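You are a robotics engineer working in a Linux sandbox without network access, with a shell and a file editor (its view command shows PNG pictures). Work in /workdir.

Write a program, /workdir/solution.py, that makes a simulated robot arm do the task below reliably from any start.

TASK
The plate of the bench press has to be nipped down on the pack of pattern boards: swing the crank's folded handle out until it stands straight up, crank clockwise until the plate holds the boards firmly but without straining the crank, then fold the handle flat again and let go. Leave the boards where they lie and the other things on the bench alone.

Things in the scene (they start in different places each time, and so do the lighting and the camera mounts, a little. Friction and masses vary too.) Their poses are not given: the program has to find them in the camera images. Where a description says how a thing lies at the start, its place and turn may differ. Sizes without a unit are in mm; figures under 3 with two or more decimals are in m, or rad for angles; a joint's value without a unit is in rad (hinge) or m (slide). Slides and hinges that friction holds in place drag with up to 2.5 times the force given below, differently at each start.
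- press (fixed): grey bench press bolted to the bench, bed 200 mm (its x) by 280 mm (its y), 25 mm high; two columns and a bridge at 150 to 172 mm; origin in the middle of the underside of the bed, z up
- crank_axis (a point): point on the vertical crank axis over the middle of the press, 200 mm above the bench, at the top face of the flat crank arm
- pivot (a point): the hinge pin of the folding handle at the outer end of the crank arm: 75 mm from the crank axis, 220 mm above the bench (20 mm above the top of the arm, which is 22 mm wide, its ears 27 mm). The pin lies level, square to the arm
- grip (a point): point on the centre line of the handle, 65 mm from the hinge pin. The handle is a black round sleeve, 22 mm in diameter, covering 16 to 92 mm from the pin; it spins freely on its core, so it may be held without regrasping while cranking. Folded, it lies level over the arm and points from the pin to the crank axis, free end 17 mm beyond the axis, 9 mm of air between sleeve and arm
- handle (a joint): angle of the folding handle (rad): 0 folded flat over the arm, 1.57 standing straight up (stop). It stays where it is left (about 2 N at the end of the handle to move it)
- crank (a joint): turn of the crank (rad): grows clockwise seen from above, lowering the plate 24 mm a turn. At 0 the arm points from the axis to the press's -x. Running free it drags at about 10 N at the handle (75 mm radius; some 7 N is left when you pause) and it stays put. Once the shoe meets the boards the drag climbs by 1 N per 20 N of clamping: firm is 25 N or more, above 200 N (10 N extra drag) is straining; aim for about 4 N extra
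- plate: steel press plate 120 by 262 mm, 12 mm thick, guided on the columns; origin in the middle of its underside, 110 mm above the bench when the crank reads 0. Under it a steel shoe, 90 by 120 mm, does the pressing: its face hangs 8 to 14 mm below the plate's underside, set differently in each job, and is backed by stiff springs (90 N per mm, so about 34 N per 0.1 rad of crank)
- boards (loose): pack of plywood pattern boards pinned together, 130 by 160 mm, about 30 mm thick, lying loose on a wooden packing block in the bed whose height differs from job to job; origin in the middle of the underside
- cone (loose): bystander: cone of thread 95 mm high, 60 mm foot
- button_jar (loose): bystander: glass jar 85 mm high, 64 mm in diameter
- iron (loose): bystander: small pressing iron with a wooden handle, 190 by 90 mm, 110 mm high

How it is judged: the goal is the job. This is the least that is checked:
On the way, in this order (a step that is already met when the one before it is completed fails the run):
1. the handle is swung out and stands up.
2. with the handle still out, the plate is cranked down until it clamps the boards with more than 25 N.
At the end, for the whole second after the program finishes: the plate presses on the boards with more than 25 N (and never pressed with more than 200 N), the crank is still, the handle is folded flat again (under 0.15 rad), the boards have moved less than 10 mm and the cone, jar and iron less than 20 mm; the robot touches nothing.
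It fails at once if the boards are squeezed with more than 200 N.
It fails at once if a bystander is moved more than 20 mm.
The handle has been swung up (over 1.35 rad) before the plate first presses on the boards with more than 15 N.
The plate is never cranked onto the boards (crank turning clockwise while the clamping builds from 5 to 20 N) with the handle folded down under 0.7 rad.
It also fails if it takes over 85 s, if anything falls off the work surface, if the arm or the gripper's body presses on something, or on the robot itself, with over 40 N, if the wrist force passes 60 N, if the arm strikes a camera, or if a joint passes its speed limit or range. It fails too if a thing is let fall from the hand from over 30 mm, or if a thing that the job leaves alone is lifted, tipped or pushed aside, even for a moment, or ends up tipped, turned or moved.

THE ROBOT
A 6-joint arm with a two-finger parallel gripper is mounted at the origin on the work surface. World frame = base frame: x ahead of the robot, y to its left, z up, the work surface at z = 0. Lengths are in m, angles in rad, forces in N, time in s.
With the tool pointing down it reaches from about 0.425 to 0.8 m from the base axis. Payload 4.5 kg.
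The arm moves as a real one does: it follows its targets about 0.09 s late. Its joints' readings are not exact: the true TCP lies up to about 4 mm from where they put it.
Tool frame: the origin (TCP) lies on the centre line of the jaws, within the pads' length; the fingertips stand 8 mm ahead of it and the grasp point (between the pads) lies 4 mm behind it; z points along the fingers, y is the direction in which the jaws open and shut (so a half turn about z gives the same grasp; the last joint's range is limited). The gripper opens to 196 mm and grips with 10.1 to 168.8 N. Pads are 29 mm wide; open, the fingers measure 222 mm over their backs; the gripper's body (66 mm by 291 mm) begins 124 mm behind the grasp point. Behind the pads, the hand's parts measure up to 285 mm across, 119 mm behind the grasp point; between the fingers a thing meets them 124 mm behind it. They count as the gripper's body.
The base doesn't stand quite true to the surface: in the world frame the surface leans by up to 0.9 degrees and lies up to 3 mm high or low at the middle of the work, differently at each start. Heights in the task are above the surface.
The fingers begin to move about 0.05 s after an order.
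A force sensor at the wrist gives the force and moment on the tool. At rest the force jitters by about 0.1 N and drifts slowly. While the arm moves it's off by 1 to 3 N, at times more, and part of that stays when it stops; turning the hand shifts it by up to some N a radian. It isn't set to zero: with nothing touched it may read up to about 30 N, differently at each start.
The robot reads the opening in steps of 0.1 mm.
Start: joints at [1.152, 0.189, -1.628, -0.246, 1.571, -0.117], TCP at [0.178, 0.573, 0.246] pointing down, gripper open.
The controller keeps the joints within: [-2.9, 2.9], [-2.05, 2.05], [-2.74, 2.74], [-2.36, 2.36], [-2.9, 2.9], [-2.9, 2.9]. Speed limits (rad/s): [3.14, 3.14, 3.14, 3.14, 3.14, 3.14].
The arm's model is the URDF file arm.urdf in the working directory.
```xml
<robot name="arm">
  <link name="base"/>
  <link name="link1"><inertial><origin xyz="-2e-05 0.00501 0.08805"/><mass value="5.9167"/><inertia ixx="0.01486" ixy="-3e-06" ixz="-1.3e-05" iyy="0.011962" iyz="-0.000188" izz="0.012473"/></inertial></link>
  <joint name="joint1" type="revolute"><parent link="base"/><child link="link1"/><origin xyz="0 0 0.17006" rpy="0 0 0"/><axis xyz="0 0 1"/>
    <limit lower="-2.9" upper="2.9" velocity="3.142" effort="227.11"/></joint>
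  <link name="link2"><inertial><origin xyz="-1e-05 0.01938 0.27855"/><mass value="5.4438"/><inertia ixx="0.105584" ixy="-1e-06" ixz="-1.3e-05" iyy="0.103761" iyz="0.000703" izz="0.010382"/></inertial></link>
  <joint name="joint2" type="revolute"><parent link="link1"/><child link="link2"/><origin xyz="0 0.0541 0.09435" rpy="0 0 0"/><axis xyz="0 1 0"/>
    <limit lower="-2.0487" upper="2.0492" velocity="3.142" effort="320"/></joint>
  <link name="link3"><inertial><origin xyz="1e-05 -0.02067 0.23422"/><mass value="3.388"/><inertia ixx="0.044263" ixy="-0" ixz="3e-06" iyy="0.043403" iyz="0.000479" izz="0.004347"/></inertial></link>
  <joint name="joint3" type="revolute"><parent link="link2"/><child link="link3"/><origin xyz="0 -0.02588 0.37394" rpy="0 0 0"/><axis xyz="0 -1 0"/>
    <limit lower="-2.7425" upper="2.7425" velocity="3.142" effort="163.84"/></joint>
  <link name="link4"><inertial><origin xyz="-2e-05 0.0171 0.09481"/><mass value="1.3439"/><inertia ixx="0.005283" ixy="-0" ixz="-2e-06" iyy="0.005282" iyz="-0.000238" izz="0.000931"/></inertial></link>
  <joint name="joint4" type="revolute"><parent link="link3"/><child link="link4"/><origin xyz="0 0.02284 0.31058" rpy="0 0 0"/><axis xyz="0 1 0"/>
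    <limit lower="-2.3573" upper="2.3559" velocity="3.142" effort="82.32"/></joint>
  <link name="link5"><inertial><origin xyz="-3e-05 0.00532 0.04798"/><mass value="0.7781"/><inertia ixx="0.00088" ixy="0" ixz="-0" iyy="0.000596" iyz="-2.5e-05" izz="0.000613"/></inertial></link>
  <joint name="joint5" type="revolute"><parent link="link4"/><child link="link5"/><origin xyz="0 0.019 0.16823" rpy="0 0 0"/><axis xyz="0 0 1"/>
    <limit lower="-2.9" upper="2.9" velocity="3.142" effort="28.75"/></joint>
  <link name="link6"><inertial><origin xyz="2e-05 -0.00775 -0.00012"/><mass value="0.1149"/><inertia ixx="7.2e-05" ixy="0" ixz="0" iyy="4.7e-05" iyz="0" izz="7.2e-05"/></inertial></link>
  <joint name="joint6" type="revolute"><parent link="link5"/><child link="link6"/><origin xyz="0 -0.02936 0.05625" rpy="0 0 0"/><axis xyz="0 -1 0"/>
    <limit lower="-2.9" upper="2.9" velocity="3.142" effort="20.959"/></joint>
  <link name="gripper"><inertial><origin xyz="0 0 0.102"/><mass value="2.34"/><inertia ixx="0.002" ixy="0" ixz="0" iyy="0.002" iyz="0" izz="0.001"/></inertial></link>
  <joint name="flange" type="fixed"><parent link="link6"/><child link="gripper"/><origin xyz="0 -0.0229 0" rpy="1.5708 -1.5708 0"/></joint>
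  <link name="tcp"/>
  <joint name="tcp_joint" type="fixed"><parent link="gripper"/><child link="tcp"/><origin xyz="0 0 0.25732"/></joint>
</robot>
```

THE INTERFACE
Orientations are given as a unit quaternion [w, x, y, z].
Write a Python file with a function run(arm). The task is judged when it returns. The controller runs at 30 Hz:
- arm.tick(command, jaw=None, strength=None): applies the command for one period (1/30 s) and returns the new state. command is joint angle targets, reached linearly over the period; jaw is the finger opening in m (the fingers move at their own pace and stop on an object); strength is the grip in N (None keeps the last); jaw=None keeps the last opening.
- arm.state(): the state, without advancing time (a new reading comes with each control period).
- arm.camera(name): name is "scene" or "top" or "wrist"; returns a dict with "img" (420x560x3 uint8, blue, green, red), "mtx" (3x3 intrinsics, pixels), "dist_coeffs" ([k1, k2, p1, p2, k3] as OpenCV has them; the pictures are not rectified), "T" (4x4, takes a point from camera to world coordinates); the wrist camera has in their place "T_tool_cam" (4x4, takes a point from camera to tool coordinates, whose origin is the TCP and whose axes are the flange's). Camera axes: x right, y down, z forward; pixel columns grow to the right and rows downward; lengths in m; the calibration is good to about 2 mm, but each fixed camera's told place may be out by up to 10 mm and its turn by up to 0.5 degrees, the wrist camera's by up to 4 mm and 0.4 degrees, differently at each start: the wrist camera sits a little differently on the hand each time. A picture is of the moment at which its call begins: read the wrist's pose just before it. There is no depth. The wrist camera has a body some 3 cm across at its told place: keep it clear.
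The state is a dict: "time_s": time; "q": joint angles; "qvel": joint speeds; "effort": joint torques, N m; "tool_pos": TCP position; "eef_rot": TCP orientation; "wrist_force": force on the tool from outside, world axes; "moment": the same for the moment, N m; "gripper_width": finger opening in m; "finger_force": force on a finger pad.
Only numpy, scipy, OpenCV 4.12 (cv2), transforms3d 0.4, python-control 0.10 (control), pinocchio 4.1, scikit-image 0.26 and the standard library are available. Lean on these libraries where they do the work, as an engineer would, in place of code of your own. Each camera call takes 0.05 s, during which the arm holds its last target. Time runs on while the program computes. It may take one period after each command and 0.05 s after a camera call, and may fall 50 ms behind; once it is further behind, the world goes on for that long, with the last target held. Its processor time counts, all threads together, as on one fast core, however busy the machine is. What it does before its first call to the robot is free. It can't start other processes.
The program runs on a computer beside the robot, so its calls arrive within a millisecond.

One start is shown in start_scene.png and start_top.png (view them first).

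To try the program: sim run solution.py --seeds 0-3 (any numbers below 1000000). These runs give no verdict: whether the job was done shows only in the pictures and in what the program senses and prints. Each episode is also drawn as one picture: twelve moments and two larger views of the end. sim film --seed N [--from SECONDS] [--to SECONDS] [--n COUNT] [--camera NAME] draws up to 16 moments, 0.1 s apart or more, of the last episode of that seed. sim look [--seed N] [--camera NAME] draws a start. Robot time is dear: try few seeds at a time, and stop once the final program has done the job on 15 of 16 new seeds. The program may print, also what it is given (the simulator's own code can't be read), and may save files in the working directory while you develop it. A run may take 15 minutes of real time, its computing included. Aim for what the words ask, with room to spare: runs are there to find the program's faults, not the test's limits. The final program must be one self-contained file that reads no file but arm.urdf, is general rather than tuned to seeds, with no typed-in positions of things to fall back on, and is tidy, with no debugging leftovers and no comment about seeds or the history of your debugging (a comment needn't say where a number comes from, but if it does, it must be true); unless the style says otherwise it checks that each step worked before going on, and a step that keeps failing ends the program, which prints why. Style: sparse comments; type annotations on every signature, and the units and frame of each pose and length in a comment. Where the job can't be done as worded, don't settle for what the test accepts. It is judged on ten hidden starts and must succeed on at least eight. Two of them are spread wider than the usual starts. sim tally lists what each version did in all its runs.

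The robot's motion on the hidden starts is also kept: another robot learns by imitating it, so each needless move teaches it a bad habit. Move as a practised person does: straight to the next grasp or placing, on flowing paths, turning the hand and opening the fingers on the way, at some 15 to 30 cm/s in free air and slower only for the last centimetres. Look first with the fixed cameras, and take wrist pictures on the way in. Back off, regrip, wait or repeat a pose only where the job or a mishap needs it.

View /workdir/start_scene.png

View /workdir/start_top.png

```bash
cd /workdir; ls -la; cat arm.urdf | head -50; sim --help; sim run --help; sim look --help; nproc; python3 -V
```

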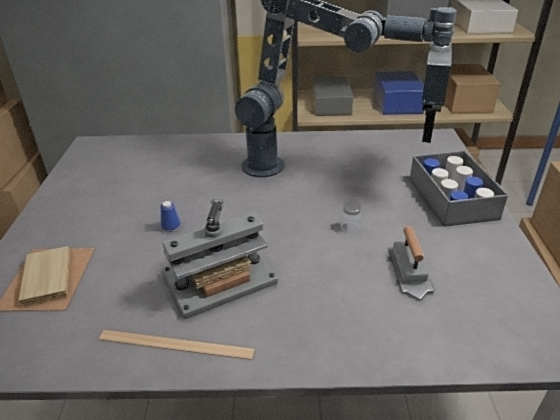

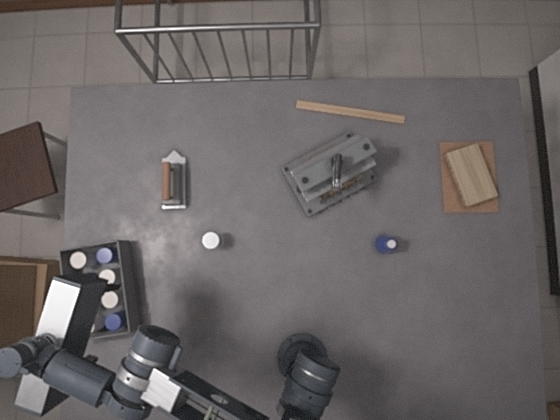

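```text
total 648
drwxr-xr-x  3 agent agent   4096 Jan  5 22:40 .
drwxr-xr-x 23 root  root    4096 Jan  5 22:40 ..
-rw-r--r--  1 agent agent   3059 Jan  1  1970 arm.urdf
drwxr-xr-x  2 agent agent   4096 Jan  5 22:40 pics
-rw-r--r--  1 agent agent 325779 Jan  1  1970 start_scene.png
-rw-r--r--  1 agent agent 316860 Jan  1  1970 start_top.png
<robot name="arm">
  <link name="base"/>
  <link name="link1"><inertial><origin xyz="-2e-05 0.00501 0.08805"/><mass value="5.9167"/><inertia ixx="0.01486" ixy="-3e-06" ixz="-1.3e-05" iyy="0.011962" iyz="-0.000188" izz="0.012473"/></inertial></link>
  <joint name="joint1" type="revolute"><parent link="base"/><child link="link1"/><origin xyz="0 0 0.17006" rpy="0 0 0"/><axis xyz="0 0 1"/>
    <limit lower="-2.9" upper="2.9" velocity="3.142" effort="227.11"/></joint>
  <link name="link2"><inertial><origin xyz="-1e-05 0.01938 0.27855"/><mass value="5.4438"/><inertia ixx="0.105584" ixy="-1e-06" ixz="-1.3e-05" iyy="0.103761" iyz="0.000703" izz="0.010382"/></inertial></link>
  <joint name="joint2" type="revolute"><parent link="link1"/><child link="link2"/><origin xyz="0 0.0541 0.09435" rpy="0 0 0"/><axis xyz="0 1 0"/>
    <limit lower="-2.0487" upper="2.0492" velocity="3.142" effort="320"/></joint>
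  <link name="link3"><inertial><origin xyz="1e-05 -0.02067 0.23422"/><mass value="3.388"/><inertia ixx="0.044263" ixy="-0" ixz="3e-06" iyy="0.043403" iyz="0.000479" izz="0.004347"/></inertial></link>
  <joint name="joint3" type="revolute"><parent link="link2"/><child link="link3"/><origin xyz="0 -0.02588 0.37394" rpy="0 0 0"/><axis xyz="0 -1 0"/>
    <limit lower="-2.7425" upper="2.7425" velocity="3.142" effort="163.84"/></joint>
  <link name="link4"><inertial><origin xyz="-2e-05 0.0171 0.09481"/><mass value="1.3439"/><inertia ixx="0.005283" ixy="-0" ixz="-2e-06" iyy="0.005282" iyz="-0.000238" izz="0.000931"/></inertial></link>
  <joint name="joint4" type="revolute"><parent link="link3"/><child link="link4"/><origin xyz="0 0.02284 0.31058" rpy="0 0 0"/><axis xyz="0 1 0"/>
    <limit lower="-2.3573" upper="2.3559" velocity="3.142" effort="82.32"/></joint>
  <link name="link5"><inertial><origin xyz="-3e-05 0.00532 0.04798"/><mass value="0.7781"/><inertia ixx="0.00088" ixy="0" ixz="-0" iyy="0.000596" iyz="-2.5e-05" izz="0.000613"/></inertial></link>
  <joint name="joint5" type="revolute"><parent link="link4"/><child link="link5"/><origin xyz="0 0.019 0.16823" rpy="0 0 0"/><axis xyz="0 0 1"/>
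    <limit lower="-2.9" upper="2.9" velocity="3.142" effort="28.75"/></joint>
  <link name="link6"><inertial><origin xyz="2e-05 -0.00775 -0.00012"/><mass value="0.1149"/><inertia ixx="7.2e-05" ixy="0" ixz="0" iyy="4.7e-05" iyz="0" izz="7.2e-05"/></inertial></link>
  <joint name="joint6" type="revolute"><parent link="link5"/><child link="link6"/><origin xyz="0 -0.02936 0.05625" rpy="0 0 0"/><axis xyz="0 -1 0"/>
    <limit lower="-2.9" upper="2.9" velocity="3.142" effort="20.959"/></joint>
  <link name="gripper"><inertial><origin xyz="0 0 0.102"/><mass value="2.34"/><inertia ixx="0.002" ixy="0" ixz="0" iyy="0.002" iyz="0" izz="0.001"/></inertial></link>
  <joint name="flange" type="fixed"><parent link="link6"/><child link="gripper"/><origin xyz="0 -0.0229 0" rpy="1.5708 -1.5708 0"/></joint>
  <link name="tcp"/>
  <joint name="tcp_joint" type="fixed"><parent link="gripper"/><child link="tcp"/><origin xyz="0 0 0.25732"/></joint>
</robot>usage: sim [-h] {run,look,film,tally} ...

positional arguments:
  {run,look,film,tally}

options:
  -h, --help            show this help message and exit
usage: sim run [-h] [--seeds SEEDS] [--film] program

positional arguments:
  program

options:
  -h, --help     show this help message and exit
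  --seeds SEEDS
  --film
usage: sim look [-h] [--seed SEED] [--camera CAMERA]

options:
  -h, --help       show this help message and exit
  --seed SEED
  --camera CAMERA
4
Python 3.13.15
```

```bash
cd /workdir; python3 -c "
import cv2,numpy as np
a=cv2.imread('start_scene.png')[180:330,140:300];b=cv2.imread('start_top.png')[100:250,250:410]
cv2.imwrite('z.png',cv2.resize(np.hstack([a,b]),None,fx=5,fy=5,interpolation=cv2.INTER_CUBIC))"; sim look --seed 1 --camera wrist; sim look --seed 2; ls pics; sim film --help; sim tally
```

View /workdir/z.png

```text
picture: /workdir/pics/look_1.png
picture: /workdir/pics/look_2.png
look_1.png
look_2.png
usage: sim film [-h] [--seed SEED] [--from START] [--to STOP] [--n N]
                [--camera CAMERA]

options:
  -h, --help       show this help message and exit
  --seed SEED
  --from START
  --to STOP
  --n N
  --camera CAMERA
no runs yet
```

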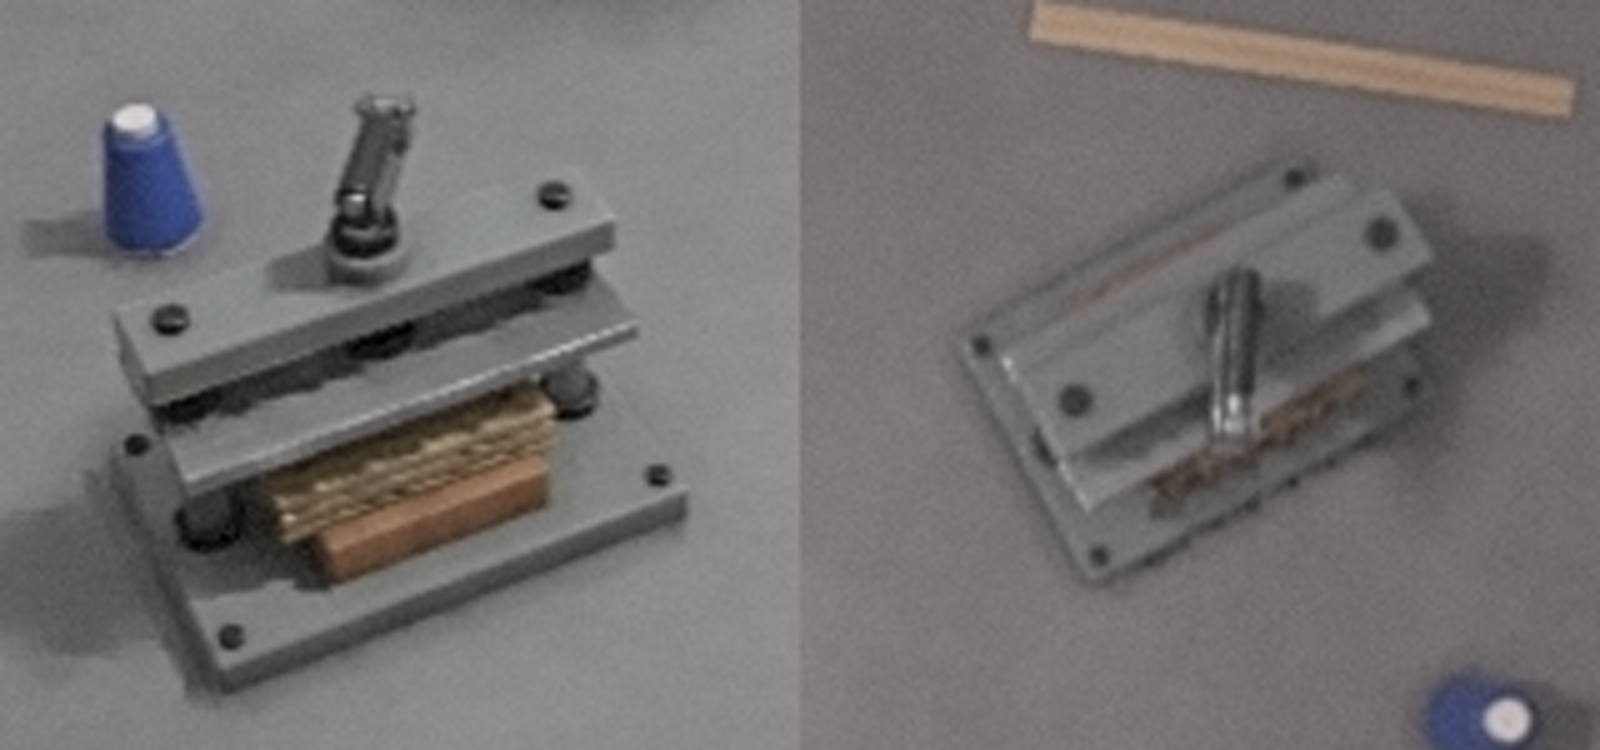

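View /workdir/pics/look_1.png

View /workdir/pics/look_2.png

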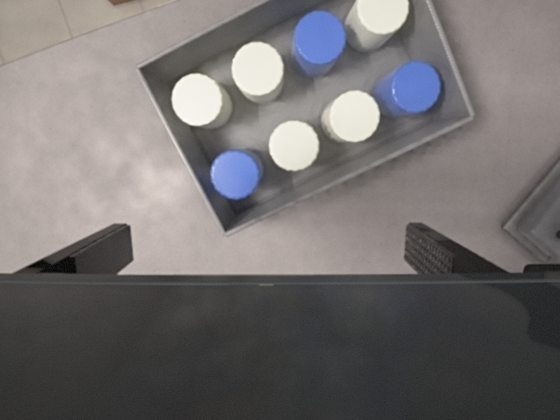

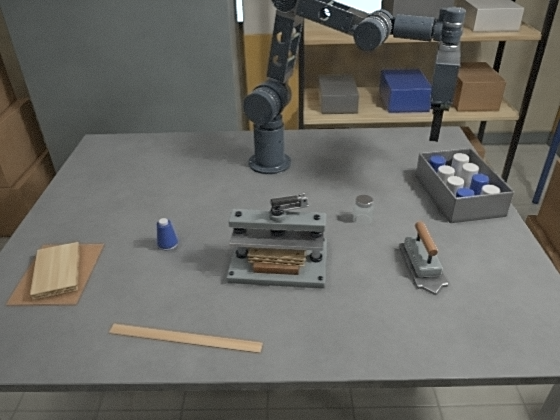

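```bash
cd /workdir; mkdir -p data; cat > cap.py <<'E'
import pickle, numpy as np, time
def run(arm):
    s=arm.state()
    d={n:arm.camera(n) for n in ("scene","top","wrist")}
    d['state']=s
    k=int(abs(d['top']['T'][0,3])*1e7)%100000
    pickle.dump(d,open(f'/workdir/data/cap_{k}.pkl','wb'))
    np.set_printoptions(precision=4,suppress=True)
    print(k)
E
time sim run cap.py --seeds 0-7; ls data; python3 -c "
import pickle,glob,numpy as np
np.set_printoptions(precision=4,suppress=True)
for f in sorted(glob.glob('data/cap*'))[:2]:
  d=pickle.load(open(f,'rb'));print(d['state'])
  for n in ('scene','top','wrist'): print(n,{k:v for k,v in d[n].items() if k!='img'})
"
```

```text
seed 0: ran (1.45 s)
  peaks (forces smoothed over 0.04 s; joint_speed as a share of its limit): {'wrist_N': 0.03, 'joint_speed': 0.0}
  printed:
    63091
seed 1: ran (1.45 s)
  peaks (forces smoothed over 0.04 s; joint_speed as a share of its limit): {'wrist_N': 0.04, 'joint_speed': 0.0}
  printed:
    88137
seed 2: ran (1.45 s)
  peaks (forces smoothed over 0.04 s; joint_speed as a share of its limit): {'wrist_N': 0.03, 'joint_speed': 0.0}
  printed:
    39450
seed 3: ran (1.45 s)
  peaks (forces smoothed over 0.04 s; joint_speed as a share of its limit): {'wrist_N': 0.04, 'joint_speed': 0.0}
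  printed:
    15408
seed 4: ran (1.45 s)
  peaks (forces smoothed over 0.04 s; joint_speed as a share of its limit): {'wrist_N': 0.04, 'joint_speed': 0.0}
  printed:
    74869
seed 5: ran (1.45 s)
  peaks (forces smoothed over 0.04 s; joint_speed as a share of its limit): {'wrist_N': 0.04, 'joint_speed': 0.0}
  printed:
    68370
seed 6: ran (1.45 s)
  peaks (forces smoothed over 0.04 s; joint_speed as a share of its limit): {'wrist_N': 0.04, 'joint_speed': 0.0}
  printed:
    54578
seed 7: ran (1.45 s)
  peaks (forces smoothed over 0.04 s; joint_speed as a share of its limit): {'wrist_N': 0.03, 'joint_speed': 0.0}
  printed:
    16903
8 run
cap_15408.pkl
cap_16903.pkl
cap_39450.pkl
cap_54578.pkl
cap_63091.pkl
cap_68370.pkl
cap_74869.pkl
cap_88137.pkl
{'time_s': 0.0, 'q': array([ 1.152 ,  0.1893, -1.628 , -0.2456,  1.5708, -0.117 ]), 'qvel': array([-0.0007,  0.0009,  0.    ,  0.0005, -0.0001, -0.001 ]), 'effort': array([  0.5105, -37.7077,  31.333 ,  -8.187 ,   0.0657,  -0.0029]), 'tool_pos': array([0.1782, 0.5728, 0.2461]), 'eef_rot': array([ 0.0002,  0.8054,  0.5928, -0.0004]), 'wrist_force': array([ 8.6786, -0.1481,  0.5894]), 'moment': array([-0.0034, -0.1121, -0.0594]), 'finger_force': 0.0, 'gripper_width': 0.19648}
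scene {'mtx': array([[479.2551,   0.    , 281.0591],
       [  0.    , 479.2551, 205.6106],
       [  0.    ,   0.    ,   1.    ]]), 'dist_coeffs': array([-0.0245,  0.    ,  0.    ,  0.    ,  0.    ]), 'T': array([[ 0.0026,  0.5925, -0.8056,  1.6496],
       [ 1.    , -0.0042,  0.0002,  0.0521],
       [-0.0033, -0.8056, -0.5925,  0.9814],
       [ 0.    ,  0.    ,  0.    ,  1.    ]])}
top {'mtx': array([[361.9255,   0.    , 276.5472],
       [  0.    , 361.9255, 209.8455],
       [  0.    ,   0.    ,   1.    ]]), 'dist_coeffs': array([-0.0469,  0.    ,  0.    ,  0.    ,  0.    ]), 'T': array([[ 0.0236, -0.9948,  0.0991,  0.3515],
       [-0.9997, -0.0225,  0.0122,  0.0614],
       [-0.0099, -0.0993, -0.995 ,  1.3065],
       [ 0.    ,  0.    ,  0.    ,  1.    ]])}
wrist {'mtx': array([[353.9568,   0.    , 281.9006],
       [  0.    , 353.9568, 209.0123],
       [  0.    ,   0.    ,   1.    ]]), 'dist_coeffs': array([-0.0504,  0.    ,  0.    ,  0.    ,  0.    ]), 'T_tool_cam': array([[ 0.0003, -0.9798, -0.1998,  0.0713],
       [ 1.    ,  0.0002,  0.0005,  0.0077],
       [-0.0005, -0.1998,  0.9798, -0.2374],
       [ 0.    ,  0.    ,  0.    ,  1.    ]])}
{'time_s': 0.0, 'q': array([ 1.152 ,  0.1893, -1.6288, -0.2457,  1.5708, -0.117 ]), 'qvel': array([-0.0005,  0.    ,  0.0004, -0.    ,  0.0012, -0.0008]), 'effort': array([  0.1614, -37.7996,  29.1287,  -8.1437,   0.0055,  -0.0284]), 'tool_pos': array([0.1782, 0.5725, 0.2457]), 'eef_rot': array([ 0.0004,  0.8054,  0.5928, -0.0007]), 'wrist_force': array([  5.1421, -17.2579,   1.9439]), 'moment': array([-0.364 , -0.1095,  0.0235]), 'finger_force': 0.0, 'gripper_width': 0.19648}
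scene {'mtx': array([[479.2551,   0.    , 281.0591],
       [  0.    , 479.2551, 205.6106],
       [  0.    ,   0.    ,   1.    ]]), 'dist_coeffs': array([-0.0245,  0.    ,  0.    ,  0.    ,  0.    ]), 'T': array([[ 0.0254,  0.5735, -0.8188,  1.6301],
       [ 0.9996, -0.0219,  0.0156,  0.0378],
       [-0.0089, -0.8189, -0.5739,  0.9518],
       [ 0.    ,  0.    ,  0.    ,  1.    ]])}
top {'mtx': array([[361.9255,   0.    , 276.5472],
       [  0.    , 361.9255, 209.8455],
       [  0.    ,   0.    ,   1.    ]]), 'dist_coeffs': array([-0.0469,  0.    ,  0.    ,  0.    ,  0.    ]), 'T': array([[ 0.0308, -0.9906,  0.1333,  0.3317],
       [-0.9992, -0.0271,  0.0294,  0.0416],
       [-0.0255, -0.1341, -0.9906,  1.2854],
       [ 0.    ,  0.    ,  0.    ,  1.    ]])}
wrist {'mtx': array([[353.9568,   0.    , 281.9006],
       [  0.    , 353.9568, 209.0123],
       [  0.    ,   0.    ,   1.    ]]), 'dist_coeffs': array([-0.0504,  0.    ,  0.    ,  0.    ,  0.    ]), 'T_tool_cam': array([[ 0.0003, -0.9798, -0.1998,  0.0713],
       [ 1.    ,  0.0002,  0.0005,  0.0077],
       [-0.0005, -0.1998,  0.9798, -0.2374],
       [ 0.    ,  0.    ,  0.    ,  1.    ]])}

real	0m5.854s
user	0m0.027s
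sys	0m0.004s
```

```bash
cd /workdir; cat > ortho.py <<'E'
import pickle,glob,numpy as np,cv2
ks=[63091,88137,39450,15408,74869,68370,54578,16903]
def proj(c,P):
    T=c['T'];p=(P-T[:3,3])@T[:3,:3];u=p[...,:2]/p[...,2:]
    u=u*(1+c['dist_coeffs'][0]*(u**2).sum(-1,keepdims=True))
    return u*c['mtx'][0,0]+c['mtx'][:2,2]
def ortho(c,z,xs,ys):
    X,Y=np.meshgrid(xs,ys,indexing='ij');uv=proj(c,np.dstack([X,Y,X*0+z])).astype(np.float32)
    return cv2.remap(c['img'],uv[...,0],uv[...,1],cv2.INTER_CUBIC)
if __name__=='__main__':
  rows=[]
  for k in ks:
    d=pickle.load(open(f'data/cap_{k}.pkl','rb'))
    rows.append(np.hstack([ortho(d[n],.172,np.arange(.35,.85,.0015),np.arange(-.35,.35,.0015)) for n in('top','scene')]))
  cv2.imwrite('z.png',np.hstack([np.vstack(rows[:4]),np.vstack(rows[4:])]))
E
python3 ortho.py
```

View /workdir/z.png

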